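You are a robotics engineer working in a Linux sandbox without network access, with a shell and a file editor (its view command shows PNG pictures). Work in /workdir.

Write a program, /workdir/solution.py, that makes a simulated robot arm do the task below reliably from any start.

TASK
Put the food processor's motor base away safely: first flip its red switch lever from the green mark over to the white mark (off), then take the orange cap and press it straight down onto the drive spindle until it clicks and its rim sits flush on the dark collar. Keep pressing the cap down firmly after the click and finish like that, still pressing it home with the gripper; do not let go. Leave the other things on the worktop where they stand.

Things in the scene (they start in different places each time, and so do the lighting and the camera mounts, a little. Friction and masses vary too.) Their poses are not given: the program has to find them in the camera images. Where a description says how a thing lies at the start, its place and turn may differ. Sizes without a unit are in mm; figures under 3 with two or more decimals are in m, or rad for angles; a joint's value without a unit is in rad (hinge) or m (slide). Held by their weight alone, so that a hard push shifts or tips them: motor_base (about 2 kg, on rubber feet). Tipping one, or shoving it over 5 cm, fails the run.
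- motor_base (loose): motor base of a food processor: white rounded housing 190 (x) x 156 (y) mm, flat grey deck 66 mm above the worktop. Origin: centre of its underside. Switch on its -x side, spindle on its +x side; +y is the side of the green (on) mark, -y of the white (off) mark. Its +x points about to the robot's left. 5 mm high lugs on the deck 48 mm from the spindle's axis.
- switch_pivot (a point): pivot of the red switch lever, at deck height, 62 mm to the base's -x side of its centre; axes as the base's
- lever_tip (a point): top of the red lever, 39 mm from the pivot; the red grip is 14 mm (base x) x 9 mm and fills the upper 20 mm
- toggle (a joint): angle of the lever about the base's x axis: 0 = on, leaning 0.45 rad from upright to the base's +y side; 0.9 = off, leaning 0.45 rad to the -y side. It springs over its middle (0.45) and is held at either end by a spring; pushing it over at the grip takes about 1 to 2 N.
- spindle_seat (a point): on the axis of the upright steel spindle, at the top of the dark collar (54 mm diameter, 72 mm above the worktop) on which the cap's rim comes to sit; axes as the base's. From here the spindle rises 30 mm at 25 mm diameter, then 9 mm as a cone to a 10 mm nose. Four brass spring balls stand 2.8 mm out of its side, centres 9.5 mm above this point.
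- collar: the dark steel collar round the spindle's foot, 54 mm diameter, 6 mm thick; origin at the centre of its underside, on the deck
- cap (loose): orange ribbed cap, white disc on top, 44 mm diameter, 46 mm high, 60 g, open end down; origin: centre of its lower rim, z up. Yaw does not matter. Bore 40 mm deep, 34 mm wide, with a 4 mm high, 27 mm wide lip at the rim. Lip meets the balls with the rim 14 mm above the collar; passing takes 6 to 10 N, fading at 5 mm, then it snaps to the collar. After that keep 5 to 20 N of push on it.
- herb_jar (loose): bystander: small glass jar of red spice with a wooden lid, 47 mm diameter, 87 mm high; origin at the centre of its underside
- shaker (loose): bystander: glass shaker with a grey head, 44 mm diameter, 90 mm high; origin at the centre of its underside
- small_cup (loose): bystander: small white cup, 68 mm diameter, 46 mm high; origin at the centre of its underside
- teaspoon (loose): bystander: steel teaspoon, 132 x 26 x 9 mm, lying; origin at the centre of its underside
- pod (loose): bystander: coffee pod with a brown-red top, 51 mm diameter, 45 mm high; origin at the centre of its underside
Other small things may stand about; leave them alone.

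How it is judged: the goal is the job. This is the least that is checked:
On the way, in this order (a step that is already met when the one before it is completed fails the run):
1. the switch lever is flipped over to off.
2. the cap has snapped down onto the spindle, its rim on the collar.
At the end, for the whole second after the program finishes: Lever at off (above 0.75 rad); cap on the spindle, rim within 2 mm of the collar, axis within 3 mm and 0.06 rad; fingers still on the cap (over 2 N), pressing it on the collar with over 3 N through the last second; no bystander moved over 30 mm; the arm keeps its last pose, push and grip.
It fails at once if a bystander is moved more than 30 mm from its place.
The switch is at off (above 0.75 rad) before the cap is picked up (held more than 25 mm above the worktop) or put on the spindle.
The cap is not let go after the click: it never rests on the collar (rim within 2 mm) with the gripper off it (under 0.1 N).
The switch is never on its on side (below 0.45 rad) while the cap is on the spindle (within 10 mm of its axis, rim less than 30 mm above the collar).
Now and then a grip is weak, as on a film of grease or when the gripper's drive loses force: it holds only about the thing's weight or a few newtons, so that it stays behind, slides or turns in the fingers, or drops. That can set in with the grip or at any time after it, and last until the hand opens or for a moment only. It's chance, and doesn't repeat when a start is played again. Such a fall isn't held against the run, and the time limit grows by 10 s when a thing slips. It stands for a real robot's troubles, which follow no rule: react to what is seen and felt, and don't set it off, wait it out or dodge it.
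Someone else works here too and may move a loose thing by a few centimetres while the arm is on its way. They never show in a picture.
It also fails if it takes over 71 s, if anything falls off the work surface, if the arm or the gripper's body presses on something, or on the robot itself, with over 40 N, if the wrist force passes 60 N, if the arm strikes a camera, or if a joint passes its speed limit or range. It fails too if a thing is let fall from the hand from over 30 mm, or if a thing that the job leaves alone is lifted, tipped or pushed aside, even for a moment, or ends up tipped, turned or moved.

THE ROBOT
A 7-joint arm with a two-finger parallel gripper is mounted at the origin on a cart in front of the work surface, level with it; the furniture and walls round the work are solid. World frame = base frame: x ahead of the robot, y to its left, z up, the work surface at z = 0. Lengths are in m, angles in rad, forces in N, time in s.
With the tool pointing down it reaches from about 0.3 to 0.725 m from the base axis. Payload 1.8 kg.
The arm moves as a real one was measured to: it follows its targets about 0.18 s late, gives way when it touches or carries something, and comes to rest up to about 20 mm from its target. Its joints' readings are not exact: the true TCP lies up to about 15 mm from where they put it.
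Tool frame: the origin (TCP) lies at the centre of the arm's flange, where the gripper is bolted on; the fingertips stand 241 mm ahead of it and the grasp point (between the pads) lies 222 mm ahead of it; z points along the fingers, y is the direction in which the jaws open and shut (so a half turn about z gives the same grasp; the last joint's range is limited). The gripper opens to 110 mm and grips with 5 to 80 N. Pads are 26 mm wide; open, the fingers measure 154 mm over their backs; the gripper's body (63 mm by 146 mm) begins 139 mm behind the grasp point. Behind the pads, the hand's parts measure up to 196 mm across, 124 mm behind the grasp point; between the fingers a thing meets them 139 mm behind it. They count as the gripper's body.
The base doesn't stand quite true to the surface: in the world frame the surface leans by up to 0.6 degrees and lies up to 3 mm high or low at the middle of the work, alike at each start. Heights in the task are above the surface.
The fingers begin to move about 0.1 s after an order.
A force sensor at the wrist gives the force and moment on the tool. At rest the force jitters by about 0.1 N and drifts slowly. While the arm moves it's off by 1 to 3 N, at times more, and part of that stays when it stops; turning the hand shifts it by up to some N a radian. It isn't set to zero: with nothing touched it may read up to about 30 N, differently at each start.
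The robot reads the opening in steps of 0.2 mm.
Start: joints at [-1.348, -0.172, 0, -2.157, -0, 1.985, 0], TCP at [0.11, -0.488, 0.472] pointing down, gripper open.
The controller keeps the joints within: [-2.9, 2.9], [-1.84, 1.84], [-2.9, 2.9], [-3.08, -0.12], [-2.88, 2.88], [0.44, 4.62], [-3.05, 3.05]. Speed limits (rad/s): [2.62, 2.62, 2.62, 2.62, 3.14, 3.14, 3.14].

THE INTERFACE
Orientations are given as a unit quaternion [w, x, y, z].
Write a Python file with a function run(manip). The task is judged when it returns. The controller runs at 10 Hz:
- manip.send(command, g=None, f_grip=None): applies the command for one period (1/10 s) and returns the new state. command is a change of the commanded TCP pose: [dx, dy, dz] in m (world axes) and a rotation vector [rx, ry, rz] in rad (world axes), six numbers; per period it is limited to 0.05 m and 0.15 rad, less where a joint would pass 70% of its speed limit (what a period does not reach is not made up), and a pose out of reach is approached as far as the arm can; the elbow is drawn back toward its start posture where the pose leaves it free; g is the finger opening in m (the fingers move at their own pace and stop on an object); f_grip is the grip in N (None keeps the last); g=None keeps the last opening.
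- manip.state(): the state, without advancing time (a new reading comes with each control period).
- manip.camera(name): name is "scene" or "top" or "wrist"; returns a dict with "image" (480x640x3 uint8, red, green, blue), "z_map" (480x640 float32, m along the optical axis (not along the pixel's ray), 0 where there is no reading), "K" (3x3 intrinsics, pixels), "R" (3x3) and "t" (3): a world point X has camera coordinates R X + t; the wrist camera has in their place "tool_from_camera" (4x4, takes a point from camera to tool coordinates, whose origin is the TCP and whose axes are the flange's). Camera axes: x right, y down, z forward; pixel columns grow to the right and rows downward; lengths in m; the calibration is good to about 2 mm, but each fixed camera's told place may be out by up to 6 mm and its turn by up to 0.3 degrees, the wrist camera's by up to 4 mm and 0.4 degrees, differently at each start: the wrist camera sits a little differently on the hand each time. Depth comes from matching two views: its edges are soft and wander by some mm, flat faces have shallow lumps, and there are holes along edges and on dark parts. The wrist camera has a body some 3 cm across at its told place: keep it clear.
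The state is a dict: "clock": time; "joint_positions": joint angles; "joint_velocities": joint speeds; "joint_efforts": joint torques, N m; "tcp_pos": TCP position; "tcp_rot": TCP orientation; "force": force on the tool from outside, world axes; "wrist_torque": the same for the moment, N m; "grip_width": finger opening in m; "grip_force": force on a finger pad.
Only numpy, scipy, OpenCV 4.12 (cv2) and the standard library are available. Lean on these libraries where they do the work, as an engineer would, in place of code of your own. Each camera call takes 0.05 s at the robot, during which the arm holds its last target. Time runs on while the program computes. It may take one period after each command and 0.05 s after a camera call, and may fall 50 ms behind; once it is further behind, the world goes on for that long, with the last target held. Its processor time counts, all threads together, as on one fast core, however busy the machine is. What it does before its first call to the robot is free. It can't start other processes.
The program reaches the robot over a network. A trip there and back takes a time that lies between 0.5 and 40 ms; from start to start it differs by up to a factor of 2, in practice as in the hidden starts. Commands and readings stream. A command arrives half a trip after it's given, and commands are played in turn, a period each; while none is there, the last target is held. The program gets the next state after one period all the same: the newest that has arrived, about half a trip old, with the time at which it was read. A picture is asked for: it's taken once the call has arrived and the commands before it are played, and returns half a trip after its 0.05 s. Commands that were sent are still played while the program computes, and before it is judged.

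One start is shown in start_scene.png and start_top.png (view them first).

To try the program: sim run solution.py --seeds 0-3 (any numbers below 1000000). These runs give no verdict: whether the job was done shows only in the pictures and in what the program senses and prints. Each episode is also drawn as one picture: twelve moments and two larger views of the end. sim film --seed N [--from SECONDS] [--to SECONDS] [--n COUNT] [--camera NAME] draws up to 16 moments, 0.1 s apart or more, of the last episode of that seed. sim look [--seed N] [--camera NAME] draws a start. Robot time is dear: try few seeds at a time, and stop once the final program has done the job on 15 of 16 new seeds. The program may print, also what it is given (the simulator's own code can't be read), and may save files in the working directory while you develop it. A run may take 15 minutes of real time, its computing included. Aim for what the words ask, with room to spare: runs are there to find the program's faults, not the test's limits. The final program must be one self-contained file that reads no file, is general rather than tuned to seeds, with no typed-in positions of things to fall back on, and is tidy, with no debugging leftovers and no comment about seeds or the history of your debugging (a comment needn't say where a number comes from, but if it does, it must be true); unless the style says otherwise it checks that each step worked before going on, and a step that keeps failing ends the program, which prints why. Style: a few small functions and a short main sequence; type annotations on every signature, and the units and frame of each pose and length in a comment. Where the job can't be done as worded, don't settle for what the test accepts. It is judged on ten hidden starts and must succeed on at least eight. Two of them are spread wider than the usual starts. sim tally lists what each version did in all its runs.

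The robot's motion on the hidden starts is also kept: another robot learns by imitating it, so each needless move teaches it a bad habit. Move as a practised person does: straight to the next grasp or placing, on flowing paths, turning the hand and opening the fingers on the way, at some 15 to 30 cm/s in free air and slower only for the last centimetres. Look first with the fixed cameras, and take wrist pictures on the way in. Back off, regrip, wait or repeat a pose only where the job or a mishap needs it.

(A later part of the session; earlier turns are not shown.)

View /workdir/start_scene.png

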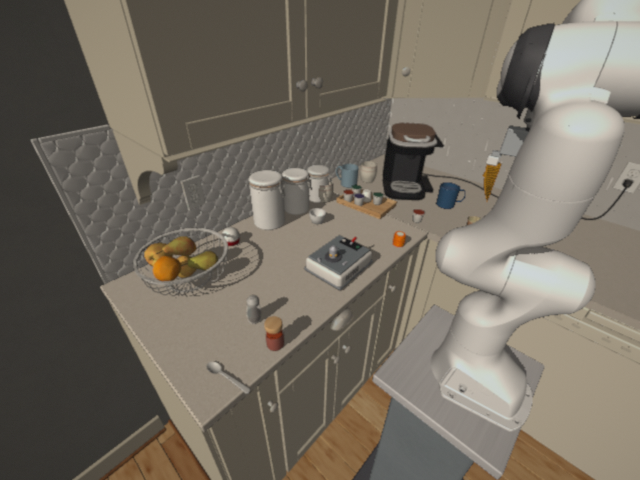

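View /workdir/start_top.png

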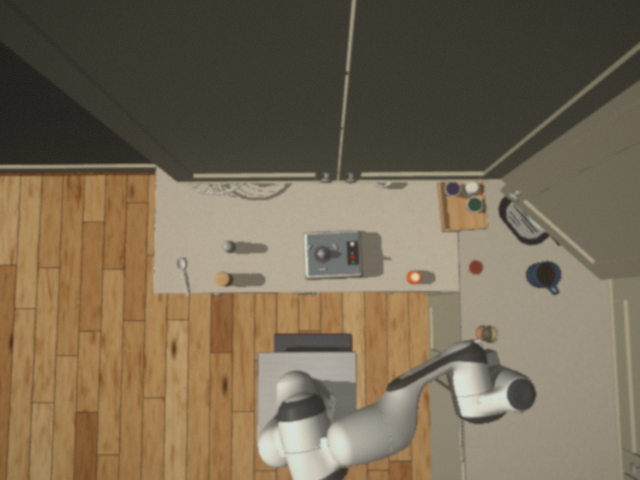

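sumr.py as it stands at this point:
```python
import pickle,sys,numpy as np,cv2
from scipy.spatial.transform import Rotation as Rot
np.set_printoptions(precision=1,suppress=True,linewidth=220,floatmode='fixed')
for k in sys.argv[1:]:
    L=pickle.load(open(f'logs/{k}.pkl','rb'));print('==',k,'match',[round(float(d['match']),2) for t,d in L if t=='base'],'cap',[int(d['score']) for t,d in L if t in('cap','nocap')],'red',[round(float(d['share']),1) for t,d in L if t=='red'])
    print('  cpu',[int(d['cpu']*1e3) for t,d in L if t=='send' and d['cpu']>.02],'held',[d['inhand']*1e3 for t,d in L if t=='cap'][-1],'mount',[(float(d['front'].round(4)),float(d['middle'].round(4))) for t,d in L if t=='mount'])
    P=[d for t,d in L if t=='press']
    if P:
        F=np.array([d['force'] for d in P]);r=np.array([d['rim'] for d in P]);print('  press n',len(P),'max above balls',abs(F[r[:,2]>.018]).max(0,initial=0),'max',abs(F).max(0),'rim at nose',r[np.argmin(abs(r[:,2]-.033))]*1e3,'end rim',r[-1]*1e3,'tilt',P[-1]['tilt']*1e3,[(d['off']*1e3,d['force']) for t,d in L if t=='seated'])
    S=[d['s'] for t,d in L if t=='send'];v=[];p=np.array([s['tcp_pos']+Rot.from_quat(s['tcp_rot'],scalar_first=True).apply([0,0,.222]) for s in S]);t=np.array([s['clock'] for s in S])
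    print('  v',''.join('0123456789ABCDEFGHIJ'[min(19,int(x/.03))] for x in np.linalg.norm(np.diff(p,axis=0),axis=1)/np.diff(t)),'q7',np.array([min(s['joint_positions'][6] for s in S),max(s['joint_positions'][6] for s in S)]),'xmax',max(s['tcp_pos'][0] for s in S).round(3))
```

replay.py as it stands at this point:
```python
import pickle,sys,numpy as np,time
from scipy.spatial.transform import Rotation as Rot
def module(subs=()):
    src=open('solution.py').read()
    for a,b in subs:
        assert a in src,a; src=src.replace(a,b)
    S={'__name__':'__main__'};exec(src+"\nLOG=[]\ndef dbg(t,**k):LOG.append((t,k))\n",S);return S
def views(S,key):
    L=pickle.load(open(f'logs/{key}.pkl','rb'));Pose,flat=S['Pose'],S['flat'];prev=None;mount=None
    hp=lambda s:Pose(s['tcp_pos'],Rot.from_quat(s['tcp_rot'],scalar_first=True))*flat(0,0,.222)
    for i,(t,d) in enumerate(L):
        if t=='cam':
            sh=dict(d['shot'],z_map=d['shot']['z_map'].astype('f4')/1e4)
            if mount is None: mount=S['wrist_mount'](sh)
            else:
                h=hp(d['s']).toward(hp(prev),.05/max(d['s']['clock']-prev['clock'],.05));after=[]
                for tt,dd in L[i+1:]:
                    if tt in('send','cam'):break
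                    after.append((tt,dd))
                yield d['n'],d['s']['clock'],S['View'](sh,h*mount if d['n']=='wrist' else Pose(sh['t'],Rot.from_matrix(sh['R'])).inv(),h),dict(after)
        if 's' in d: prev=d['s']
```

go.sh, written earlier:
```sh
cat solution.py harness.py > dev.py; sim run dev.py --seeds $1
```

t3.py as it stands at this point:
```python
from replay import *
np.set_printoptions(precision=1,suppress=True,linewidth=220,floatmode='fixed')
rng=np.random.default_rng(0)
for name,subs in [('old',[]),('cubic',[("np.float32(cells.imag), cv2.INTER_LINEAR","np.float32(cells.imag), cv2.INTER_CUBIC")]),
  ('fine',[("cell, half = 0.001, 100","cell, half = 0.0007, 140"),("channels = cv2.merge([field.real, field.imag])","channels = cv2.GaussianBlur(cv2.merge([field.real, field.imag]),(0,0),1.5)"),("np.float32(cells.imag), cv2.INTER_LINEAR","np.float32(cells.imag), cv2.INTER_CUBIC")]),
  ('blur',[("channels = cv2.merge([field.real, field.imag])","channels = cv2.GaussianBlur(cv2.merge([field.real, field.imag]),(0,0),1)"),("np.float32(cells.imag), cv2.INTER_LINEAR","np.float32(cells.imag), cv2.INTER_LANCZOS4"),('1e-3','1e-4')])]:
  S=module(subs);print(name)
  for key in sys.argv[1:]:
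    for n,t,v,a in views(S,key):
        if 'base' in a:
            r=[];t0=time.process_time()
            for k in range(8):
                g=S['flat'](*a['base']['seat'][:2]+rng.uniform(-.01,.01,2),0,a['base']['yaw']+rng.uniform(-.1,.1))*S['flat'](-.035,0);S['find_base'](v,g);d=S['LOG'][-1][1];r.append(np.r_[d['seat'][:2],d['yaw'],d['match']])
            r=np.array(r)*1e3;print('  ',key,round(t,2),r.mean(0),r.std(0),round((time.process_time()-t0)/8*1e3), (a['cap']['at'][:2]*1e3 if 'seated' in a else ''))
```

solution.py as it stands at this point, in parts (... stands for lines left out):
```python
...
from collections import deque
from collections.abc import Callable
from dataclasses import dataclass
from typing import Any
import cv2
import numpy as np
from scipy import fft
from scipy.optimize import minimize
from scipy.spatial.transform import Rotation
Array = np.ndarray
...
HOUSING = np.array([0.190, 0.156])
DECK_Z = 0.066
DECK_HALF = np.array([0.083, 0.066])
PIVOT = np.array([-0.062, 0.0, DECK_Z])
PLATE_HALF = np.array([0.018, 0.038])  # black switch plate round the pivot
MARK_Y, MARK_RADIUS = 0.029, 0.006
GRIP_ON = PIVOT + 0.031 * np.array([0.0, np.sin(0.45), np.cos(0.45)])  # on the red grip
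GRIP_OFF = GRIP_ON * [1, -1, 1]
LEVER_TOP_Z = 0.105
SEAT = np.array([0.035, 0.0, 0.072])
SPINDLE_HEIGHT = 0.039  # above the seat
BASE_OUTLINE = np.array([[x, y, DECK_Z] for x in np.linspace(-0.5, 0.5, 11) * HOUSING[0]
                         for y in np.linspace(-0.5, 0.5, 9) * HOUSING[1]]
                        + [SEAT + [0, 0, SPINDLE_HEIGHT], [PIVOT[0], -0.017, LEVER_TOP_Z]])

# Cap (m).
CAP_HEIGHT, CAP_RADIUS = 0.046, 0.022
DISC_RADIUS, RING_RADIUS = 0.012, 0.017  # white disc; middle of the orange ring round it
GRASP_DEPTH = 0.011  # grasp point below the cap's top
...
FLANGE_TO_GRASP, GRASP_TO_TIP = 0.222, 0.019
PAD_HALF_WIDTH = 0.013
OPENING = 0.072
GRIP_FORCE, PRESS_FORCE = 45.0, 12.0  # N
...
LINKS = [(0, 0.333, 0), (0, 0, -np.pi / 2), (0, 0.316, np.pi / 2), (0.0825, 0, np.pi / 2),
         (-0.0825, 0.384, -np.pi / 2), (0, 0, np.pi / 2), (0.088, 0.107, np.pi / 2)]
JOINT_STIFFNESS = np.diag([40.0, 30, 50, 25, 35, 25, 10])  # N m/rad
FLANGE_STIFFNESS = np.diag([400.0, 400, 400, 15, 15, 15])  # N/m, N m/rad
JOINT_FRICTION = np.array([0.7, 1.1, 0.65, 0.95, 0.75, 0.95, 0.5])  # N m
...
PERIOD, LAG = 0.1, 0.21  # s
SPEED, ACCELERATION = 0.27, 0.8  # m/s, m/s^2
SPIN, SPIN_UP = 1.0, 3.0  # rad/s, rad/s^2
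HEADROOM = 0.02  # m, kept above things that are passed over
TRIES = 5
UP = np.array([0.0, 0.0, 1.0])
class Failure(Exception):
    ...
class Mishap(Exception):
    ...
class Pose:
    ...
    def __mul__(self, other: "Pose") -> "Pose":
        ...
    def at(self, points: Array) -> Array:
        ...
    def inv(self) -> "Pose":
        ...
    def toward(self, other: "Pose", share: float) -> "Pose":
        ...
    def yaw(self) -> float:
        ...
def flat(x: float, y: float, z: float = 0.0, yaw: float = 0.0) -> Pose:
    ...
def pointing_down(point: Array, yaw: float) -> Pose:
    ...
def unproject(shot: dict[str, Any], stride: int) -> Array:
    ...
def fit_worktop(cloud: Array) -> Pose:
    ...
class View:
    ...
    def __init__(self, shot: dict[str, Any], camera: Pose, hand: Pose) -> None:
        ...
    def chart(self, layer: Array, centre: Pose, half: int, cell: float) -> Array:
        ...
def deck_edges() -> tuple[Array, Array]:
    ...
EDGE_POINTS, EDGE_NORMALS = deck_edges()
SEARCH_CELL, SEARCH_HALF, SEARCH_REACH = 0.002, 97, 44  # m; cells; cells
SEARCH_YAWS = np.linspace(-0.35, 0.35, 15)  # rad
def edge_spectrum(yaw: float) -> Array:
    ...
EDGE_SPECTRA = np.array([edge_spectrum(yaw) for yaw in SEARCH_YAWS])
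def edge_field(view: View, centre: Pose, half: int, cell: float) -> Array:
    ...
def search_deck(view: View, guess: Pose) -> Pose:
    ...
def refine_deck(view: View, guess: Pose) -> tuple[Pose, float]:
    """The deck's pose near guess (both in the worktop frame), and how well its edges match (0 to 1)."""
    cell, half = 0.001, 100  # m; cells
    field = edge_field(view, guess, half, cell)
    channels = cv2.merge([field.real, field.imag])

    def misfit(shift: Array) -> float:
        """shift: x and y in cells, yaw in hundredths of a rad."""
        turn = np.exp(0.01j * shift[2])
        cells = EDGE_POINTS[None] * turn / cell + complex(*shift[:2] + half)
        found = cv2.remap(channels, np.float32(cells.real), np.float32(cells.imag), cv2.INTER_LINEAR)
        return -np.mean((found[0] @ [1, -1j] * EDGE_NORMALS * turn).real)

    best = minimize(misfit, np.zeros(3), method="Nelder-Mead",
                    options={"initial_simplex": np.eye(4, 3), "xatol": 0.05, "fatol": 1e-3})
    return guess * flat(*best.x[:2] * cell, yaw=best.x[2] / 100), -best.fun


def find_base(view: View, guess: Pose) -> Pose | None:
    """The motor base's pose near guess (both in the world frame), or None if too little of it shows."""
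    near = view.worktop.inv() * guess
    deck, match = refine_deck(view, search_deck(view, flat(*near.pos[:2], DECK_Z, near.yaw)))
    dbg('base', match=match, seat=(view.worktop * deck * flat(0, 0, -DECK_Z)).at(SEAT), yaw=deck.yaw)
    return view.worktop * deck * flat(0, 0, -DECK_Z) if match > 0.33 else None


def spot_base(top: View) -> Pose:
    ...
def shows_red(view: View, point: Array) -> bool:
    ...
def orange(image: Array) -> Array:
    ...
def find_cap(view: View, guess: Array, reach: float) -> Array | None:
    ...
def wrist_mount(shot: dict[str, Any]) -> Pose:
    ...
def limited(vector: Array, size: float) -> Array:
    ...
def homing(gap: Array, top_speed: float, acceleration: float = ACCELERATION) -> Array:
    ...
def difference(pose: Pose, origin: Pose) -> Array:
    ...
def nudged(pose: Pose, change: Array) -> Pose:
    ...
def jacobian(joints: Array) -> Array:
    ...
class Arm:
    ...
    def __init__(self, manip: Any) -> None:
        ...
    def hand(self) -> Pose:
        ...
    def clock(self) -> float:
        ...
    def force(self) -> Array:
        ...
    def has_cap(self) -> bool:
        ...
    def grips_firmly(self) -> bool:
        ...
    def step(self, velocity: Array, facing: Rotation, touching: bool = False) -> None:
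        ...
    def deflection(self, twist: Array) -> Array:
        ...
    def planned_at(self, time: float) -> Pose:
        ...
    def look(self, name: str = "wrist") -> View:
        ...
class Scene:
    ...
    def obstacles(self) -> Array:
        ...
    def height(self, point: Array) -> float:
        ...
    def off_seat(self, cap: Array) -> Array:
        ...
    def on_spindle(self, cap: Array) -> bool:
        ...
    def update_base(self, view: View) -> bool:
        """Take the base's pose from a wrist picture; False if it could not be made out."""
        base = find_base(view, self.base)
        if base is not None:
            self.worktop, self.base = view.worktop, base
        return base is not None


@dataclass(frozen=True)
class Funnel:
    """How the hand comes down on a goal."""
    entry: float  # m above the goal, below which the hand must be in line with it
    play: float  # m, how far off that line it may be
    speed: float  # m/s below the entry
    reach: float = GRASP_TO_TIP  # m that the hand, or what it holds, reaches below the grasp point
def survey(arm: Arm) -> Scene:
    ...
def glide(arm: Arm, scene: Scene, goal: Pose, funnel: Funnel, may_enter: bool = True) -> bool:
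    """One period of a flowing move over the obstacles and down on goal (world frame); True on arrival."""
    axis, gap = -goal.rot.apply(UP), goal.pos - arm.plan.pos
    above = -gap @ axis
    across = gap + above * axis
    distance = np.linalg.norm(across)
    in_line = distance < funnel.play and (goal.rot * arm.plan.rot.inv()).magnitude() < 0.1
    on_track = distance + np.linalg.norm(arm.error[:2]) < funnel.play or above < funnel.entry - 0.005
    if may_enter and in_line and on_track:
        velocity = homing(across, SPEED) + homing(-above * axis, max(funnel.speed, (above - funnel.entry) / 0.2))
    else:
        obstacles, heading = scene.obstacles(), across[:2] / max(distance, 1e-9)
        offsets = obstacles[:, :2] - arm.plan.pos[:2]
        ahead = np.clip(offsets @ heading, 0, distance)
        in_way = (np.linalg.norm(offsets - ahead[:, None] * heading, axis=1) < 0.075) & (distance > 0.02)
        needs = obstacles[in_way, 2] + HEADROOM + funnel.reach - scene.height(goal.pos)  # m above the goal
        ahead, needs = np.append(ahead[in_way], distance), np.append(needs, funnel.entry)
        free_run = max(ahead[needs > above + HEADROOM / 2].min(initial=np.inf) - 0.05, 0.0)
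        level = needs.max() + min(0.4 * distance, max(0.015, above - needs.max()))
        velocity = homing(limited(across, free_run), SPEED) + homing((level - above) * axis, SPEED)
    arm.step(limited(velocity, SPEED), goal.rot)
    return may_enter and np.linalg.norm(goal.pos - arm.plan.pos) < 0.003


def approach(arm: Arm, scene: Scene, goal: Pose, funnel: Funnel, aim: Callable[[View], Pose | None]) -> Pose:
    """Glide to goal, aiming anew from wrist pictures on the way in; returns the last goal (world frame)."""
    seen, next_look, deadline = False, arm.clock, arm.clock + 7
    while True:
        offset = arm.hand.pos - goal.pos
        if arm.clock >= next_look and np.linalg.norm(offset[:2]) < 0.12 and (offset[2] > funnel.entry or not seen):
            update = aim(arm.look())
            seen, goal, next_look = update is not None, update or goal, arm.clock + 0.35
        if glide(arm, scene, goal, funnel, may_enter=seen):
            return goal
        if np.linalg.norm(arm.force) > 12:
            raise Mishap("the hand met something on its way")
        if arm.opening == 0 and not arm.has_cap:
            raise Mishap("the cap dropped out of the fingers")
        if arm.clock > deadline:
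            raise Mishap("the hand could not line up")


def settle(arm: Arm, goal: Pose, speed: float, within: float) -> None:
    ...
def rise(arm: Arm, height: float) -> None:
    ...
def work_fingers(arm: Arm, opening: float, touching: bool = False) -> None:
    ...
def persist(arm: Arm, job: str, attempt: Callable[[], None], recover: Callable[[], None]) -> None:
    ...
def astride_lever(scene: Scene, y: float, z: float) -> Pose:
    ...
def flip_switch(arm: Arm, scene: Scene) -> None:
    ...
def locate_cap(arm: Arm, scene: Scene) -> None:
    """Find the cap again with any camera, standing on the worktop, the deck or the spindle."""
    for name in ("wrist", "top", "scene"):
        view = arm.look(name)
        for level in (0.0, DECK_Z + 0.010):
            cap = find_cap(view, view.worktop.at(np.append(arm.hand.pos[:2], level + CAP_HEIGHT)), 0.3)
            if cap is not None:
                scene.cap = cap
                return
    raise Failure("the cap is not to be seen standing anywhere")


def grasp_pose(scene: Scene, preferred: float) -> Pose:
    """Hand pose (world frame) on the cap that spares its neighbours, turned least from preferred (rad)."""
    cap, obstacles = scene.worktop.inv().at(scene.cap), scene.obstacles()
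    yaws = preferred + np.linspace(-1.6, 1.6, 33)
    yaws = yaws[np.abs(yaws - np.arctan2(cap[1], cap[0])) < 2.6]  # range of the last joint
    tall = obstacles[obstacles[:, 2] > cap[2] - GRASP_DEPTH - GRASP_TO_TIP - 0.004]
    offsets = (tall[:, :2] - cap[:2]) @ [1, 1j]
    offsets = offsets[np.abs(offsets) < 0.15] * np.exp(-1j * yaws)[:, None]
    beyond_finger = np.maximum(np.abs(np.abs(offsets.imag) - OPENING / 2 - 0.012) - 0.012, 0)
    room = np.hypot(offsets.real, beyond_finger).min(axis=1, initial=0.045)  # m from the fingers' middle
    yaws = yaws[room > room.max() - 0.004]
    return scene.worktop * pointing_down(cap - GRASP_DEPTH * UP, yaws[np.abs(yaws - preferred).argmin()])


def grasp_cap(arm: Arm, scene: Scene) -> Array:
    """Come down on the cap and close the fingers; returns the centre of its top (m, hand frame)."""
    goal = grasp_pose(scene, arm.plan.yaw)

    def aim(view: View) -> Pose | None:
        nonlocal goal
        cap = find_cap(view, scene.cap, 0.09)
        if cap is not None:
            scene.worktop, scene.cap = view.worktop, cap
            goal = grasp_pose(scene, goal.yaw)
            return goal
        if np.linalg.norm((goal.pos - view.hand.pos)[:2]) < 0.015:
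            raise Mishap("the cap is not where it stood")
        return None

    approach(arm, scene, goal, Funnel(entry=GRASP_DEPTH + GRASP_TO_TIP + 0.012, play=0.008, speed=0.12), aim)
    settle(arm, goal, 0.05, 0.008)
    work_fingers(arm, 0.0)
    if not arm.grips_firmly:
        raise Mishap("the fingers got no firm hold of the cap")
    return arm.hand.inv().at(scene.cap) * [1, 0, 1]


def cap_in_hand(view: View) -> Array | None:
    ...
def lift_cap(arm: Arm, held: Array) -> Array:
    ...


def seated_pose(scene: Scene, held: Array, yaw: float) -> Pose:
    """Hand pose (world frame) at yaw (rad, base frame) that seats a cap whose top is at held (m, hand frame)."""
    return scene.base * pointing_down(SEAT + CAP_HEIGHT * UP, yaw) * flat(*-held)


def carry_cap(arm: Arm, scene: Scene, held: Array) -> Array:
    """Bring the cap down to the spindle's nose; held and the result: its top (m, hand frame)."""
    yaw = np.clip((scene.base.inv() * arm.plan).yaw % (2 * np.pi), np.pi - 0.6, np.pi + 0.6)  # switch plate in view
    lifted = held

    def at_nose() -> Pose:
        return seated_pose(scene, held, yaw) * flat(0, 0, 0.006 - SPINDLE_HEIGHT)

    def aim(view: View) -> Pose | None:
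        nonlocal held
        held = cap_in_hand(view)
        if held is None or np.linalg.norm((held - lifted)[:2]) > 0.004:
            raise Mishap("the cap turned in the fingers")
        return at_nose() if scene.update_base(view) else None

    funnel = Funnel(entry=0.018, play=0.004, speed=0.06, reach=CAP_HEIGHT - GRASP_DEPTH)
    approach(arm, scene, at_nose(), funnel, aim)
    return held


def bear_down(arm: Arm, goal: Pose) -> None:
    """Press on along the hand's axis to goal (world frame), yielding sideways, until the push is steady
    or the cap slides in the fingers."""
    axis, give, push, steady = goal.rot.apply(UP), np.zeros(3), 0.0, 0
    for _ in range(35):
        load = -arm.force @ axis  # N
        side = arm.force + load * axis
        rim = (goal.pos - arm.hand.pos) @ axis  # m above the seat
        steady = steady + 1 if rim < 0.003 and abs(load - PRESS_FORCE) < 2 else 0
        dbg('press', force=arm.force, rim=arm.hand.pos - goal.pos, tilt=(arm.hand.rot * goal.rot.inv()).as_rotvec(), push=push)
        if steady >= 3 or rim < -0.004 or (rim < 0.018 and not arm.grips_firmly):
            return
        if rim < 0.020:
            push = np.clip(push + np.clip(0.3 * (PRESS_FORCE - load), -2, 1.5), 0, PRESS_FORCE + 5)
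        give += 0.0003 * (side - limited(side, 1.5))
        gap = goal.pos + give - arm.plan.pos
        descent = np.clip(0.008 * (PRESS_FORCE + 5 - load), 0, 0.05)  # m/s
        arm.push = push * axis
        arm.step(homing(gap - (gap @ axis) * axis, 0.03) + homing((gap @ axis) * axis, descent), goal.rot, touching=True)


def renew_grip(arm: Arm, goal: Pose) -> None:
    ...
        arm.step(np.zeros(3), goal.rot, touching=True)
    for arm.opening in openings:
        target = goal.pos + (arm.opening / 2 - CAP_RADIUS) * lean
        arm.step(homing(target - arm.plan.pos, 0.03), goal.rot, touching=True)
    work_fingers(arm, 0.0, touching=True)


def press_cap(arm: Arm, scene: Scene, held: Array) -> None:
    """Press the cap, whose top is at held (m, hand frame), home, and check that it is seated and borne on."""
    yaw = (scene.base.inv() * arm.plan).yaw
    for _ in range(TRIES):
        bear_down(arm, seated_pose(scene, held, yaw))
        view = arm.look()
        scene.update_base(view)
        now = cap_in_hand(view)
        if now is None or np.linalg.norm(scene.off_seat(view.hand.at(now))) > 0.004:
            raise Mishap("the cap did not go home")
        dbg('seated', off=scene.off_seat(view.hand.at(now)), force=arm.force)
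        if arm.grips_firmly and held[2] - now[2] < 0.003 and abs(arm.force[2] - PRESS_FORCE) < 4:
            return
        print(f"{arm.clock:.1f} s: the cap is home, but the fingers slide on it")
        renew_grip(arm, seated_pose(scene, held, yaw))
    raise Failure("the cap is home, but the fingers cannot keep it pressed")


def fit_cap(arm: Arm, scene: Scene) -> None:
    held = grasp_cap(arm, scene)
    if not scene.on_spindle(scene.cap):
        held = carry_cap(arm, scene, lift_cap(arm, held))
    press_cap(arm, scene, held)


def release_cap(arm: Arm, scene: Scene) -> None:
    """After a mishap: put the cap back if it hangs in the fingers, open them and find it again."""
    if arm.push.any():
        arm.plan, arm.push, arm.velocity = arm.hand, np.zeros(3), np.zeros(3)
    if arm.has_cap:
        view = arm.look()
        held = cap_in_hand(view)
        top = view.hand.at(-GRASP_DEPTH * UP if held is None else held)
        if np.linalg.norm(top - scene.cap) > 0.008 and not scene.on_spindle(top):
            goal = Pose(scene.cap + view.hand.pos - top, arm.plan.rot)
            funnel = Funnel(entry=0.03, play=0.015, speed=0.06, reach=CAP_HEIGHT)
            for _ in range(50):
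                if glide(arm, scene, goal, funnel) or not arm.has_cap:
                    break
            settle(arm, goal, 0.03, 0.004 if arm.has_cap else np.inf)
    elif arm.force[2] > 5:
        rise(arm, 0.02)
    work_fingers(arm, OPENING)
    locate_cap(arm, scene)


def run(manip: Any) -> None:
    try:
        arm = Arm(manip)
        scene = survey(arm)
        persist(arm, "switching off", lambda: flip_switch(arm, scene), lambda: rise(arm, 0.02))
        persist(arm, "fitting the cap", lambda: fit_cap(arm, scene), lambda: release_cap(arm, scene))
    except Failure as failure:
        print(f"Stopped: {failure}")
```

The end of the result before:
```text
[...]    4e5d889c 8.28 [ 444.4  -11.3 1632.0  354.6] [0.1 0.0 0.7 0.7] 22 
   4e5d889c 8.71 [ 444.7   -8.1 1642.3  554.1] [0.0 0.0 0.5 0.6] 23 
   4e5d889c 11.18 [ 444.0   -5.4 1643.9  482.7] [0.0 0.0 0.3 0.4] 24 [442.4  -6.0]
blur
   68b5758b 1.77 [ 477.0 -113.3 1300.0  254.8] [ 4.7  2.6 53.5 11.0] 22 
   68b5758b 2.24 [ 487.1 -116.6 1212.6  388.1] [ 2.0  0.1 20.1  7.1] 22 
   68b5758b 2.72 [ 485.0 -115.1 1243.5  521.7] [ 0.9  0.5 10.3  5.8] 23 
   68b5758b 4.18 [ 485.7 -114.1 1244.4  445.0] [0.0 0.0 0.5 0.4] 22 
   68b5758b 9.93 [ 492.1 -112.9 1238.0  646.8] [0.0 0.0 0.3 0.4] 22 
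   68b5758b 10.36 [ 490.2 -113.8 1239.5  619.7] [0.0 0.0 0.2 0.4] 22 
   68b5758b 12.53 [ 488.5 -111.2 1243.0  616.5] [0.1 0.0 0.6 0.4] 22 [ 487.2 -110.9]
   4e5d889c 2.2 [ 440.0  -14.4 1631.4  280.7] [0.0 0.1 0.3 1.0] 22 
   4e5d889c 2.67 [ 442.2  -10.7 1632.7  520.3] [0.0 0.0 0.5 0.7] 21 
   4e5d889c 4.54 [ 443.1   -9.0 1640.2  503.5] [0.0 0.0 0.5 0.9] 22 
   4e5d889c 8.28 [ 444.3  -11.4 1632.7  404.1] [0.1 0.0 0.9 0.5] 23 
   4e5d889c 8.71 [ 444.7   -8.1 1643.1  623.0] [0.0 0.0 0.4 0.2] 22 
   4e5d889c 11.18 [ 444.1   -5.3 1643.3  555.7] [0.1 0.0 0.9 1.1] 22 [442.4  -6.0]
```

```bash
cd /workdir; python3 - <<'E'
s=open('solution.py').read()
def R(a,b):
    global s
    assert s.count(a)==1,(a,s.count(a)); s=s.replace(a,b)
R("cell, half = 0.001, 100","cell, half = 0.0007, 140")
R("channels = cv2.merge([field.real, field.imag])","channels = cv2.GaussianBlur(cv2.merge([field.real, field.imag]), (0, 0), 1.5)")
R("np.float32(cells.imag), cv2.INTER_LINEAR","np.float32(cells.imag), cv2.INTER_CUBIC")
R("match > 0.33","match > 0.28")
R("SEAT = np.array([0.035,","SEAT = np.array([0.0345,")
R('''    if may_enter and in_line and on_track:
''','''    facing = goal.rot
    if may_enter and in_line and on_track:
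''')
R('''        velocity = homing(limited(across, free_run), SPEED) + homing((level - above) * axis, SPEED)
    arm.step(limited(velocity, SPEED), goal.rot)
''','''        velocity = homing(limited(across, free_run), SPEED) + homing((level - above) * axis, SPEED)
        facing = goal.rot if free_run > 0 else arm.plan.rot
    arm.step(limited(velocity, SPEED), facing)
''')
R('''def grasp_pose(scene: Scene, preferred: float) -> Pose:
    """Hand pose (world frame) on the cap that spares its neighbours, turned least from preferred (rad)."""''',
'''def grasp_pose(scene: Scene, preferred: float, clearance: float) -> Pose:
    """Hand pose (world frame) on the cap, turned least from the preferred yaw (rad) while keeping
    the fingers a clearance (m) from its neighbours, or as far from them as can be."""''')
R('''    room = np.hypot(offsets.real, beyond_finger).min(axis=1, initial=0.045)  # m from the fingers' middle
    yaws = yaws[room > room.max() - 0.004]
''','''    room = np.hypot(offsets.real, beyond_finger).min(axis=1, initial=1.0) - PAD_HALF_WIDTH
    yaws = yaws[room > min(clearance, room.max() - 0.004)]
''')
R("grasp_pose(scene, arm.plan.yaw)","grasp_pose(scene, arm.plan.yaw, 0.030)")
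R("grasp_pose(scene, goal.yaw)","grasp_pose(scene, goal.yaw, 0.018)")
R('''        scene = survey(arm)
        persist(arm, "switching off", lambda: flip_switch(arm, scene), lambda: rise(arm, 0.02))
''','''        scene = survey(arm)
        surveyed = scene.base
        persist(arm, "switching off", lambda: flip_switch(arm, scene), lambda: rise(arm, 0.02))
        scene.reconcile(surveyed)
''')
R('''        return base is not None

''','''        return base is not None

    def reconcile(self, surveyed: Pose) -> None:
        """Carry the shift of the base since its surveyed pose (world frame) over to the other things,
        if it is small enough to be the difference between the top camera and the joint readings."""
        shift = self.base.pos - surveyed.pos
        if np.linalg.norm(shift[:2]) < 0.022:
            self.cap, self.clutter = self.cap + shift, self.clutter + shift * [1, 1, 0]

''')
R('''def carry_cap(arm: Arm, scene: Scene, held: Array) -> Array:
    """Bring the cap down to the spindle's nose; held and the result: its top (m, hand frame)."""''','''def carry_cap(arm: Arm, scene: Scene, lifted: Array) -> None:
    """Bring the cap, whose top was at lifted (m, hand frame) as it came up, to the spindle's nose."""''')
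a=s.index("    lifted = held\n");b=s.index("def bear_down")
s=s[:a]+'''
    def at_nose(held: Array) -> Pose:
        return seated_pose(scene, held, yaw) * flat(0, 0, -SPINDLE_HEIGHT)

    def aim(view: View) -> Pose | None:
        held = cap_in_hand(view)
        if held is None or np.linalg.norm((held - lifted)[:2]) > 0.004:
            raise Mishap("the cap turned in the fingers")
        return at_nose(held) if scene.update_base(view) else None

    funnel = Funnel(entry=0.012, play=0.004, speed=0.06, reach=CAP_HEIGHT - GRASP_DEPTH)
    approach(arm, scene, at_nose(lifted), funnel, aim)


'''+s[b:]
a=s.index("def press_cap");b=s.index("def release_cap")
s=s[:a]+'''def inspect_cap(arm: Arm, scene: Scene) -> tuple[Array, Array]:
    """From one wrist picture: the cap's top (m, hand frame) and its rim's offset from the seat (m, base axes)."""
    view = arm.look()
    scene.update_base(view)
    held = cap_in_hand(view)
    if held is None:
        raise Mishap("the cap is no longer between the fingers")
    dbg('seated', off=scene.off_seat(view.hand.at(held)), force=arm.force)
    return held, scene.off_seat(view.hand.at(held))


def ease_off(arm: Arm) -> None:
    """Stop pushing, and stay where the hand is."""
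    arm.plan, arm.push, arm.velocity = arm.hand, np.zeros(3), np.zeros(3)
    for _ in range(3):
        arm.step(np.zeros(3), arm.plan.rot, touching=True)


def press_cap(arm: Arm, scene: Scene) -> None:
    """Press the cap home, and check that it is seated and that the fingers bear on it."""
    yaw = (scene.base.inv() * arm.plan).yaw
    held, _ = inspect_cap(arm, scene)
    for _ in range(TRIES):
        bear_down(arm, seated_pose(scene, held, yaw))
        now, off = inspect_cap(arm, scene)
        if np.linalg.norm(off) > 0.004:
            ease_off(arm)
            if inspect_cap(arm, scene)[1][2] > 0.007:
                raise Mishap("the cap did not go home")
        elif not arm.grips_firmly or held[2] - now[2] > 0.003:
            print(f"{arm.clock:.1f} s: the cap is home, but the fingers slide on it")
            renew_grip(arm, seated_pose(scene, held, yaw))
        elif abs(arm.force[2] - PRESS_FORCE) < 4:
            return
    raise Failure("the cap is on the spindle, but the fingers cannot keep it pressed home")


def fit_cap(arm: Arm, scene: Scene) -> None:
    held = grasp_cap(arm, scene)
    if not scene.on_spindle(scene.cap):
        carry_cap(arm, scene, lift_cap(arm, held))
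    press_cap(arm, scene)


'''+s[b:]
R('''    if arm.push.any():
        arm.plan, arm.push, arm.velocity = arm.hand, np.zeros(3), np.zeros(3)
    if arm.has_cap''','''    if arm.push.any() or np.linalg.norm(arm.force) > 5:
        ease_off(arm)
    if arm.has_cap''')
R('''    elif arm.force[2] > 5:
        rise(arm, 0.02)
''','')
R("level + CAP_HEIGHT)), 0.3)","level + CAP_HEIGHT)), 0.5)")
open('solution.py','w').write(s)
E
sh go.sh 6-11; sh go.sh 1-1
```

```text
seed 6: ran (14.53 s, 0.57 s of it while the program computed)
  peaks (forces smoothed over 0.04 s; joint_speed as a share of its limit): {'wrist_N': 17.41, 'joint_speed': 0.35}
  printed:
    4.5 s: switching off: done
    13.1 s: fitting the cap: done
    log 2f861349
seed 7: ran (14.22 s, 0.36 s of it while the program computed)
  peaks (forces smoothed over 0.04 s; joint_speed as a share of its limit): {'wrist_N': 16.94, 'joint_speed': 0.39}
  printed:
    4.8 s: switching off: done
    12.9 s: fitting the cap: done
    log 1b644b7f
seed 8: ran (12.88 s, 0.39 s of it while the program computed)
  peaks (forces smoothed over 0.04 s; joint_speed as a share of its limit): {'wrist_N': 17.49, 'joint_speed': 0.23}; upsets: ['cap was moved 16 mm at 5.8 s']
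  printed:
    4.8 s: switching off: done
    11.4 s: fitting the cap: done
    log 1341b03c
seed 9: ran (12.16 s, 0.47 s of it while the program computed)
  peaks (forces smoothed over 0.04 s; joint_speed as a share of its limit): {'wrist_N': 14.85, 'joint_speed': 0.2}; upsets: ['cap was moved 22 mm at 5.5 s']
  printed:
    4.5 s: switching off: done
    10.8 s: fitting the cap: done
    log 9fd20b27
seed 10: ran (12.94 s, 0.23 s of it while the program computed)
  peaks (forces smoothed over 0.04 s; joint_speed as a share of its limit): {'wrist_N': 16.36, 'joint_speed': 0.41}
  printed:
    4.2 s: switching off: done
    11.6 s: fitting the cap: done
    log 39081590
seed 11: ran (11.27 s, 0.15 s of it while the program computed)
  peaks (forces smoothed over 0.04 s; joint_speed as a share of its limit): {'wrist_N': 16.73, 'joint_speed': 0.44}
  printed:
    4.0 s: switching off: done
    10.0 s: fitting the cap: done
    log 697669ee
seed 6 drawn, picture: /workdir/pics/film_21_6.png
seed 7 drawn, picture: /workdir/pics/film_21_7.png
seed 8 drawn, picture: /workdir/pics/film_21_8.png
seed 9 drawn, picture: /workdir/pics/film_21_9.png
seed 10 drawn, picture: /workdir/pics/film_21_10.png
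seed 11 drawn, picture: /workdir/pics/film_21_11.png
6 run
seed 1: ran (12.52 s, 0.11 s of it while the program computed)
  peaks (forces smoothed over 0.04 s; joint_speed as a share of its limit): {'wrist_N': 16.12, 'joint_speed': 0.19}
  printed:
    4.2 s: switching off: done
    11.2 s: fitting the cap: done
    log f367cdaa
seed 1 drawn, picture: /workdir/pics/film_22_1.png
1 run
```

```bash
cd /workdir; python3 sumr.py 2f861349 1b644b7f 1341b03c 9fd20b27 39081590 697669ee f367cdaa; sim tally
```

```text
== 2f861349 match [0.27, 0.5, 0.46, 0.08, 0.59, 0.58, 0.59] cap [99, 167, 166, 166, 165, 164, 164, 163] red [0.0, 1.0]
  cpu [719, 26, 26, 24, 27, 30, 114] held [ -1.9  -0.0 -13.5] mount [(0.0104, 0.0015)]
  press n 24 max above balls [0.8 0.6 0.6] max [ 9.6  0.9 38.7] rim at nose [-1.8  2.0 34.6] end rim [-1.9  1.8 -0.0] tilt [ 0.5 -4.8 -0.3] [(array([-0.5,  2.1, 50.8]), array([ 0.4, -0.1, -0.2])), (array([0.2, 0.3, 0.3]), array([ 1.6,  0.3, 12.8]))]
  v 1479988899888889855431212221122111112335788888888888888877642123321000023446899899999888966531111111110000200000000000 q7 [-0.0  2.4] xmax 0.538
== 1b644b7f match [0.23, 0.45, 0.42, 0.39, 0.58, 0.57, 0.57] cap [114, 148, 165, 165, 163, 164, 163, 161] red [0.0, 1.0]
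  cpu [375, 26, 27, 28, 161, 41, 150] held [  0.4  -0.0 -13.1] mount [(0.01, -0.0004)]
  press n 19 max above balls [1.1 1.9 3.5] max [ 9.4  1.9 38.7] rim at nose [-0.3 -1.8 33.7] end rim [-1.1  1.5  1.4] tilt [ 0.7 -3.0 -3.8] [(array([-0.9,  1.0, 47.6]), array([ 0.7, -0.0, -0.2])), (array([-0.3, -0.2,  1.2]), array([-0.3,  0.3, 12.0]))]
  v 047998899988888888899766652212221122111111335788888988899866532343200002344689999888999888887134311101112200020000000 q7 [-0.0  2.0] xmax 0.548
== 1341b03c match [0.22, 0.46, 0.43, 0.52, 0.6, 0.6, 0.59] cap [101, 157, 159, 112, 111, 110, 110, 110] red [0.0, 1.0]
  cpu [469, 326, 26, 75, 198, 24, 25] held [ -1.6   0.0 -14.9] mount [(0.0094, -0.0007)]
  press n 18 max above balls [0.4 0.7 0.5] max [ 2.3  1.9 11.4] rim at nose [-1.6  0.4 34.9] end rim [-2.0  1.8  0.3] tilt [ 4.4 -5.9 -0.7] [(array([-1.4,  0.7, 53.6]), array([-0.2,  0.3,  0.5])), (array([0.2, 0.5, 0.7]), array([ 0.2,  0.5, 11.3]))]
  v 0368999999888888888898345321122112211111123578988788788523223321000023446899899855421111111111000200000 q7 [-0.0  2.1] xmax 0.529
== 9fd20b27 match [0.36, 0.35, 0.38, 0.06, 0.51, 0.51, 0.52] cap [103, 143, 116, 127, 122, 119, 119, 122] red [0.0, 1.0]
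  cpu [439, 92, 149, 80, 260, 28, 29] held [ -2.6   0.1 -15.1] mount [(0.0108, 0.0022)]
  press n 19 max above balls [1.7 3.4 4.0] max [ 2.4  3.4 11.4] rim at nose [-0.6 -2.0 35.0] end rim [-1.5  2.2  0.3] tilt [-0.1 -7.4  6.5] [(array([-3.2,  0.6, 50.9]), array([ 0.1,  0.0, -0.1])), (array([0.2, 0.5, 0.7]), array([ 0.0,  0.5, 11.4]))]
  v 04799999999888889973442112211221111112257898888877752333210000233689998666421111101210001100000 q7 [-0.0  1.8] xmax 0.527
== 39081590 match [0.29, 0.41, 0.45, 0.47, 0.58, 0.59, 0.59] cap [103, 146, 137, 146, 148, 139, 139, 138, 138] red [0.0, 1.0]
  cpu [494, 91, 29, 55, 121, 27, 23] held [ -1.5  -0.2 -13.2] mount [(0.0083, -0.002)]
  press n 22 max above balls [1.6 1.7 4.2] max [ 4.0  1.7 16.7] rim at nose [ 0.7 -1.1 32.9] end rim [-1.2  1.9  0.3] tilt [-1.2 -1.3  5.7] [(array([-2.3, -3.0, 51.2]), array([ 0.2, -0.2, -0.7])), (array([ 0.1, -0.4,  0.9]), array([ 0.4,  1.3, 11.8]))]
  v 04799889998888889834432232112211111133578898888885666555433210000134468888889734533211112210011000000000 q7 [-0.0  2.3] xmax 0.499
== 697669ee match [0.23, 0.4, 0.37, 0.26, 0.6, 0.62, 0.62] cap [113, 146, 145, 151, 149, 149, 148, 147, 146] red [0.0, 1.0]
  cpu [78, 30, 42, 42, 98, 30, 29] held [ -1.7   0.1 -13.1] mount [(0.0072, 0.002)]
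  press n 18 max above balls [0.4 1.0 1.6] max [ 1.6  1.7 11.4] rim at nose [-1.2 -0.4 32.8] end rim [-0.2  2.3  0.9] tilt [-0.9 -5.4 -0.8] [(array([ 2.5,  0.8, 52.9]), array([ 0.2, -0.0, -0.2])), (array([-0.0,  0.3,  1.1]), array([ 0.1,  1.1, 11.5]))]
  v 0479998888888867641210122112211111133576677555432210000134369999873453221111220000200000 q7 [-0.0  1.7] xmax 0.468
== f367cdaa match [0.54, 0.51, 0.4, 0.42, 0.54, 0.54, 0.54] cap [134, 134, 131, 131, 134, 130, 131, 133] red [0.0, 1.0]
  cpu [50, 82, 25, 25, 39, 26, 45] held [ -1.1  -0.0 -14.4] mount [(0.0087, -0.0023)]
  press n 23 max above balls [0.7 2.5 1.3] max [ 4.9  2.8 35.0] rim at nose [-0.3 -1.1 33.2] end rim [-1.1  2.0  0.8] tilt [-1.6 -5.7  9.2] [(array([-3.5,  0.0, 47.9]), array([-0.0, -0.2, -0.4])), (array([0.4, 0.4, 1.1]), array([ 1.3,  0.8, 11.7]))]
  v 03799999999888899734552112221221111113357899988856763111211100013436899985554211111122000020000000000 q7 [-0.0  1.5] xmax 0.533
version 1, grab.py: 8 runs, on seeds 0-7; peak wrist force 0 N, highest fall 0 mm, largest shift of a thing to be left alone 0 mm
version 2, probe1.py: 1 runs, on seeds 1; peak wrist force 2 N, highest fall 0 mm, largest shift of a thing to be left alone 0 mm
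version 3, dev.py: 1 runs, on seeds 1; peak wrist force 8 N, highest fall 0 mm, largest shift of a thing to be left alone 0 mm
version 4, dev.py: 2 runs, on seeds 1-2; peak wrist force 20 N, highest fall 0 mm, largest shift of a thing to be left alone 0 mm
version 5, dev.py: 3 runs, on seeds 3-5; peak wrist force 17 N, highest fall 0 mm, largest shift of a thing to be left alone 0 mm
version 6, dev.py: 7 runs, on seeds 1,6-11; peak wrist force 18 N, highest fall 0 mm, largest shift of a thing to be left alone 0 mm
The program as it stands hasn't run.
```

```bash
cd /workdir; cat > t4.py <<'E'
from replay import *
import cv2
np.set_printoptions(precision=1,suppress=True,linewidth=220,floatmode='fixed')
S=module();ims=[]
for key in ['2f861349','9fd20b27','697669ee','1b644b7f']:
    for n,t,v,a in views(S,key):
        if 'base' in a: print(key,round(t,2),a['base']['match'].round(2),a['base']['seat']*1e3,a['base']['yaw'].round(3),v.worktop.rot.as_rotvec()*1e3,v.worktop.at(np.array([.48,-.1,0]))[2]*1e3)
        if 'red' in a:
            h=cv2.applyColorMap((np.nan_to_num((v.height+.02)/.14).clip(0,1)*255).astype('u1'),cv2.COLORMAP_TURBO);ims.append(np.vstack([v.image[...,::-1],h]))
cv2.imwrite('w.png',np.hstack(ims[:3]))
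E
python3 t4.py
```

View /workdir/w.png

```text
2f861349 2.31 0.27 [475.8 -80.9  78.8] 1.471 [-26.3  -9.6   0.0] 7.346348987425648
2f861349 2.77 0.5 [477.2 -79.2  81.2] 1.469 [-23.7 -15.8   0.0] 9.718184080746925
2f861349 4.53 0.46 [477.6 -77.7  82.1] 1.48 [-20.9 -21.1   0.0] 10.576354004142232
2f861349 9.88 0.08 [535.7   4.4  86.5] 1.101 [-10.3 -30.4   0.0] 13.844361217833324
2f861349 10.35 0.59 [481.1 -76.1  84.0] 1.476 [-14.1 -26.5   0.0] 12.319563413904653
2f861349 10.72 0.58 [480.9 -74.9  83.8] 1.474 [-14.3 -26.3   0.0] 12.160597328188217
2f861349 13.12 0.59 [479.4 -73.2  83.7] 1.478 [-13.1 -24.7   0.0] 12.129337719915307
9fd20b27 2.36 0.36 [465.2 -41.1  76.0] 1.807 [-32.3 -10.1   0.0] 6.096498966064869
9fd20b27 2.77 0.35 [468.4 -38.0  77.5] 1.79 [-27.7 -15.6   0.0] 7.402069747836198
9fd20b27 4.48 0.38 [468.4 -36.2  77.5] 1.8 [-24.6 -21.3   0.0] 7.353021102332637
9fd20b27 8.1 0.06 [495.0  56.4  82.4] 1.437 [-14.8 -28.7   0.0] 12.302276203991035
9fd20b27 8.57 0.51 [471.2 -35.6  81.7] 1.794 [-19.7 -25.0   0.0] 11.225005252392158
9fd20b27 8.93 0.51 [470.4 -34.5  81.3] 1.796 [-19.7 -24.7   0.0] 10.799840159857784
9fd20b27 10.8 0.52 [469.4 -32.3  81.1] 1.8 [-17.5 -24.3   0.0] 10.543970205749059
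697669ee 1.69 0.23 [ 463.2 -128.2   70.6] 1.206 [-25.8   2.9   0.0] -2.1134282256383914
697669ee 2.17 0.4 [ 465.7 -129.3   73.9] 1.191 [-23.4  -4.5   0.0] 1.3103656964950148
697669ee 4.03 0.37 [ 467.8 -125.6   74.7] 1.19 [-21.4 -10.1   0.0] 2.317906270575415
697669ee 7.38 0.26 [ 466.6 -129.0   74.0] 1.185 [-22.9  -8.0   0.0] 1.49514543705692
697669ee 7.82 0.6 [ 468.6 -127.6   76.1] 1.194 [-20.8 -12.3   0.0] 3.649580436390151
697669ee 8.18 0.62 [ 468.5 -127.8   77.0] 1.197 [-19.1 -14.5   0.0] 4.648159545117858
697669ee 9.96 0.62 [ 468.7 -125.5   76.9] 1.197 [-15.6 -15.1   0.0] 4.747328985650952
1b644b7f 2.61 0.23 [522.3  83.0  74.7] 1.467 [-22.4 -14.2   0.0] 6.241461902100298
1b644b7f 3.07 0.45 [533.3  78.6  78.0] 1.354 [-16.2 -20.9   0.0] 7.803905773249109
1b644b7f 4.83 0.42 [534.4  81.8  79.3] 1.352 [-12.0 -25.1   0.0] 8.172164020036842
1b644b7f 10.09 0.39 [535.0  80.8  79.3] 1.361 [-13.6 -24.0   0.0] 8.445560551308901
1b644b7f 10.54 0.58 [536.3  80.1  80.1] 1.356 [-10.6 -27.3   0.0] 8.497597187728744
1b644b7f 11.01 0.57 [536.2  81.1  80.3] 1.358 [ -7.6 -28.5   0.0] 8.100518258947208
1b644b7f 12.93 0.57 [535.0  83.0  80.7] 1.36 [ -4.6 -27.8   0.0] 8.049929202072999
```

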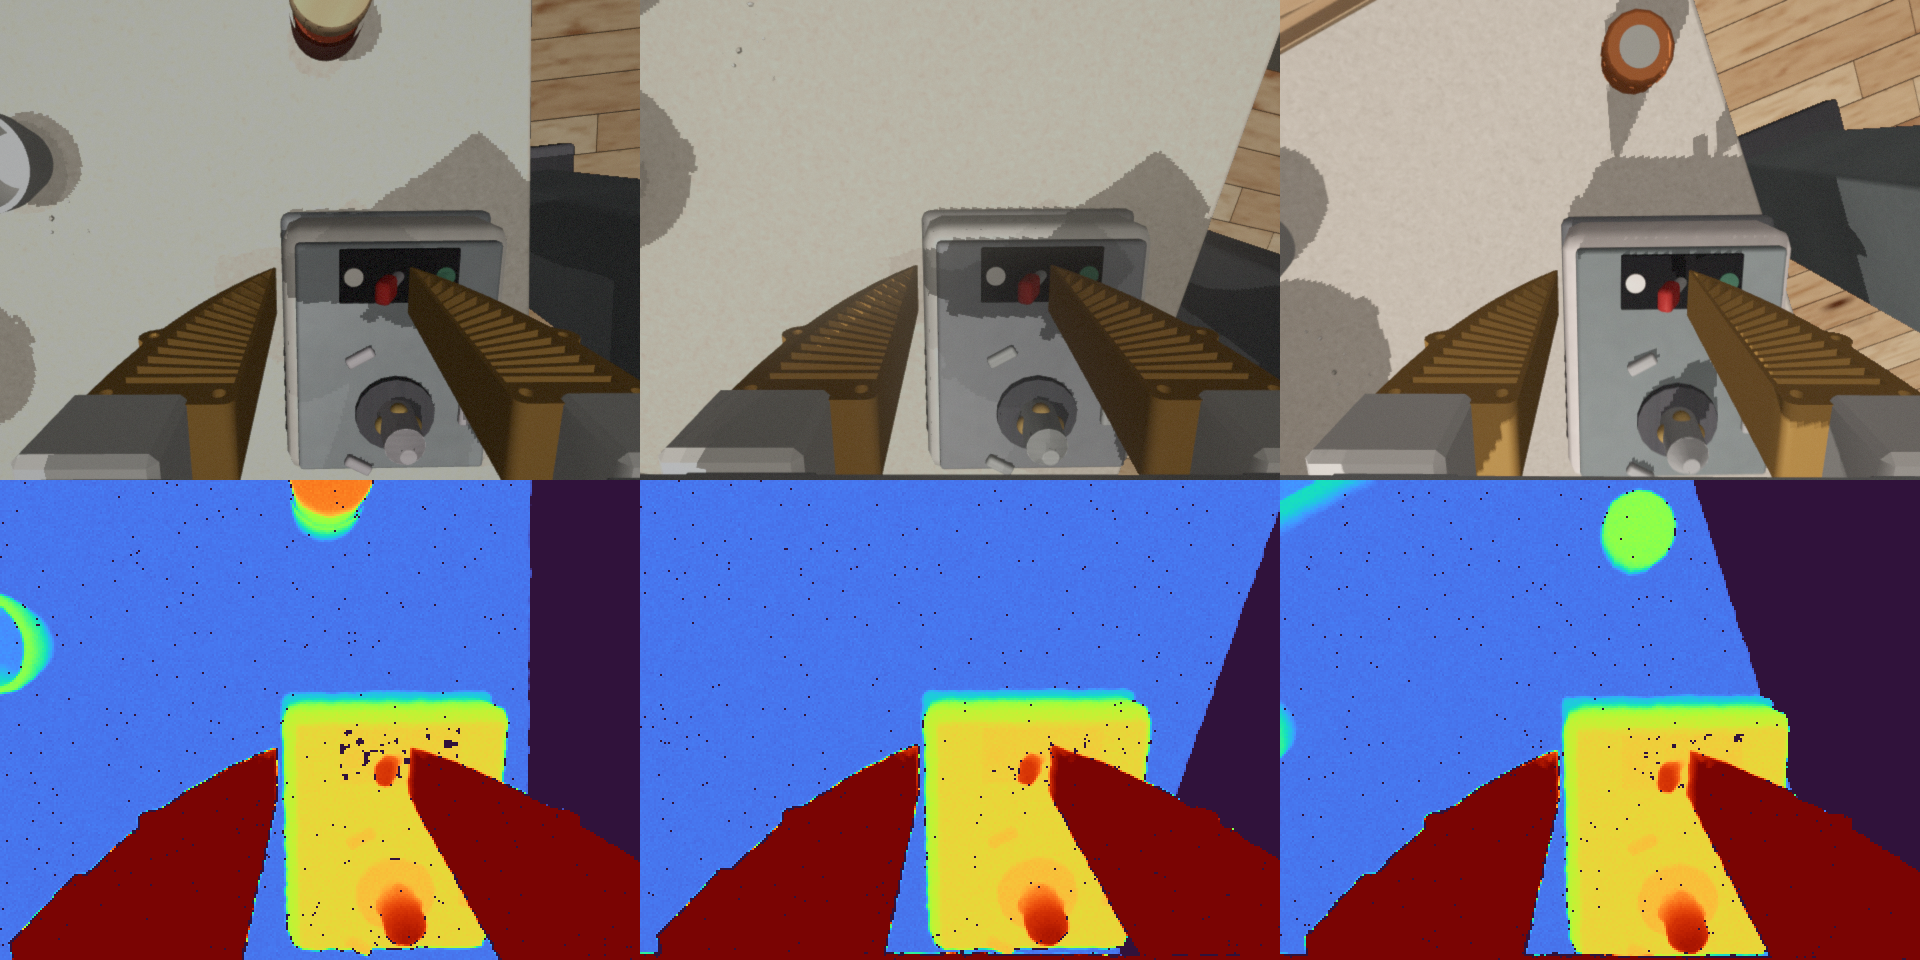

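```bash
cd /workdir; python3 - <<'E'
s=open('solution.py').read()
def R(a,b):
    global s
    assert s.count(a)==1,(a,s.count(a)); s=s.replace(a,b)
R("match > 0.28","match > 0.2")
R('''        if arm.opening == 0 and not arm.has_cap:
            raise Mishap("the cap dropped out of the fingers")
''','''        if arm.opening == 0 and not (arm.has_cap if near else arm.grips_firmly):
            raise Mishap("the grip on the cap gave way")
''')
R('''        if arm.clock >= next_look and np.linalg.norm(offset[:2]) < 0.12 and (offset[2] > funnel.entry or not seen):
''','''        near = np.linalg.norm(offset[:2]) < 0.12
        if near and arm.clock >= next_look and (offset[2] > funnel.entry or not seen):
''')
R('''        if rim < 0.020:
''','''        if rim < 0.020 and last_rim - rim < 0.002:
''')
R('''    axis, give, push, steady = goal.rot.apply(UP), np.zeros(3), 0.0, 0
''','''    axis, give, push, steady, rim = goal.rot.apply(UP), np.zeros(3), 0.0, 0, np.inf
''')
R('''        rim = (goal.pos - arm.hand.pos) @ axis  # m above the seat
''','''        last_rim, rim = rim, (goal.pos - arm.hand.pos) @ axis  # m above the seat
''')
R("np.clip(0.3 * (PRESS_FORCE - load), -2, 1.5)","np.clip(0.4 * (PRESS_FORCE - load), -2, 2)")
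a=s.index("def release_cap");b=s.index("def run(")
s=s[:a]+'''def set_down(arm: Arm, scene: Scene, top: Array) -> None:
    """Stand the held cap, whose top is at top (m, world frame), straight below if there is room there,
    or else where it came from."""
    stop = arm.plan.pos + arm.velocity * np.linalg.norm(arm.velocity) / (2 * ACCELERATION)
    below = scene.worktop.inv().at(stop)[:2]
    if np.linalg.norm(scene.obstacles()[:, :2] - below, axis=1).min() > 0.07:
        scene.cap = scene.worktop.at(np.append(below, CAP_HEIGHT))
    goal = Pose(scene.cap + arm.hand.pos - top, grasp_pose(scene, arm.plan.yaw, 0.018).rot)
    funnel = Funnel(entry=0.02, play=0.015, speed=0.06, reach=CAP_HEIGHT)
    for _ in range(50):
        if glide(arm, scene, goal, funnel):
            settle(arm, goal, 0.03, 0.004)
            return
        if not arm.has_cap or arm.force[2] > 5:
            return


def release_cap(arm: Arm, scene: Scene) -> None:
    """After a mishap: set the cap down if it hangs in the fingers, open them and find it again."""
    if arm.push.any() or np.linalg.norm(arm.force) > 5:
        ease_off(arm)
    if arm.has_cap:
        view = arm.look()
        held = cap_in_hand(view)
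        top = arm.hand.at(-GRASP_DEPTH * UP if held is None else held)
        if np.linalg.norm(top - scene.cap) > 0.010 and not scene.on_spindle(top):
            set_down(arm, scene, top)
    work_fingers(arm, OPENING)
    locate_cap(arm, scene)


'''+s[b:]
open('solution.py','w').write(s)
E
cat > inject.py <<'E'

_send=_M.send
def _faulty(s,c,g=None,f_grip=None):
    st=s.__dict__.setdefault('f',dict(n=0,on=False,done=False,k=0))
    now=s.m.state()
    if g==0 and now['grip_force']>30: st['n']+=1
    P=[d for t,d in LOG if t=='press']
    if not st['done'] and not st['on']:
        st['on']={'stay':st['n']>=1,'drop':st['n']>=12,'weak':st['n']>=10,'slide':bool(P) and P[-1]['rim'][2]<.014,'late':bool(P) and P[-1]['rim'][2]<.003}[MODE]
    if st['on']:
        st['k']+=1
        if g>.047 or (MODE=='drop' and st['k']>2): st['on']=False;st['done']=True
        elif MODE in('late','weak'): f_grip=5
        else: g=.0455
    r=_send(s,c,g,f_grip)
    if st['on'] and MODE in('slide','stay'): r['grip_force']=45.
    return r
_M.send=_faulty
E
cat > goi.sh <<'E'
(cat solution.py harness.py; echo "MODE='$1'"; cat inject.py) > dev_$1.py; sim run dev_$1.py --seeds $2
E
sh goi.sh stay 12-12; sh goi.sh drop 13-13; sh goi.sh slide 14-14; sh goi.sh late 15-15; sh goi.sh weak 16-16
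```

```text
seed 12: ran (13.39 s, 0.2 s of it while the program computed)
  peaks (forces smoothed over 0.04 s; joint_speed as a share of its limit): {'wrist_N': 12.53, 'joint_speed': 0.41}
  printed:
    4.2 s: switching off: done
    7.1 s: fitting the cap: the cap did not come up with the fingers
    12.1 s: fitting the cap: done
    log c74caf86
seed 12 drawn, picture: /workdir/pics/film_23_12.png
1 run
seed 13: ran (13.08 s, 0.14 s of it while the program computed)
  peaks (forces smoothed over 0.04 s; joint_speed as a share of its limit): {'wrist_N': 14.94, 'joint_speed': 0.37}; upsets: ['cap was moved 32 mm at 5.1 s']
  printed:
    4.6 s: switching off: done
    9.0 s: fitting the cap: the grip on the cap gave way
    11.8 s: fitting the cap: done
    log 4608ecc4
seed 13 drawn, picture: /workdir/pics/film_24_13.png
1 run
seed 14: ran (16.82 s, 0.85 s of it while the program computed)
  peaks (forces smoothed over 0.04 s; joint_speed as a share of its limit): {'wrist_N': 12.37, 'joint_speed': 0.22}
  printed:
    4.7 s: switching off: done
    12.5 s: fitting the cap: the cap did not go home
    15.5 s: fitting the cap: done
    log 65a1e0c9
seed 14 drawn, picture: /workdir/pics/film_25_14.png
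1 run
seed 15: ran (17.79 s, 0.9 s of it while the program computed)
  peaks (forces smoothed over 0.04 s; joint_speed as a share of its limit): {'wrist_N': 13.95, 'joint_speed': 0.41}
  printed:
    4.9 s: switching off: done
    7.8 s: fitting the cap: the cap did not come up with the fingers
    13.2 s: the cap is home, but the fingers slide on it
    16.1 s: fitting the cap: done
    log 4f514e98
seed 15 drawn, picture: /workdir/pics/film_26_15.png
1 run
seed 16: ran (18.31 s, 0.5 s of it while the program computed)
  peaks (forces smoothed over 0.04 s; joint_speed as a share of its limit): {'wrist_N': 13.6, 'joint_speed': 0.36}; upsets: ['cap was moved 20 mm at 5.8 s']
  printed:
    4.3 s: switching off: done
    10.1 s: fitting the cap: the grip on the cap gave way
    16.9 s: fitting the cap: done
    log 56ecca57
seed 16 drawn, picture: /workdir/pics/film_27_16.png
1 run
```

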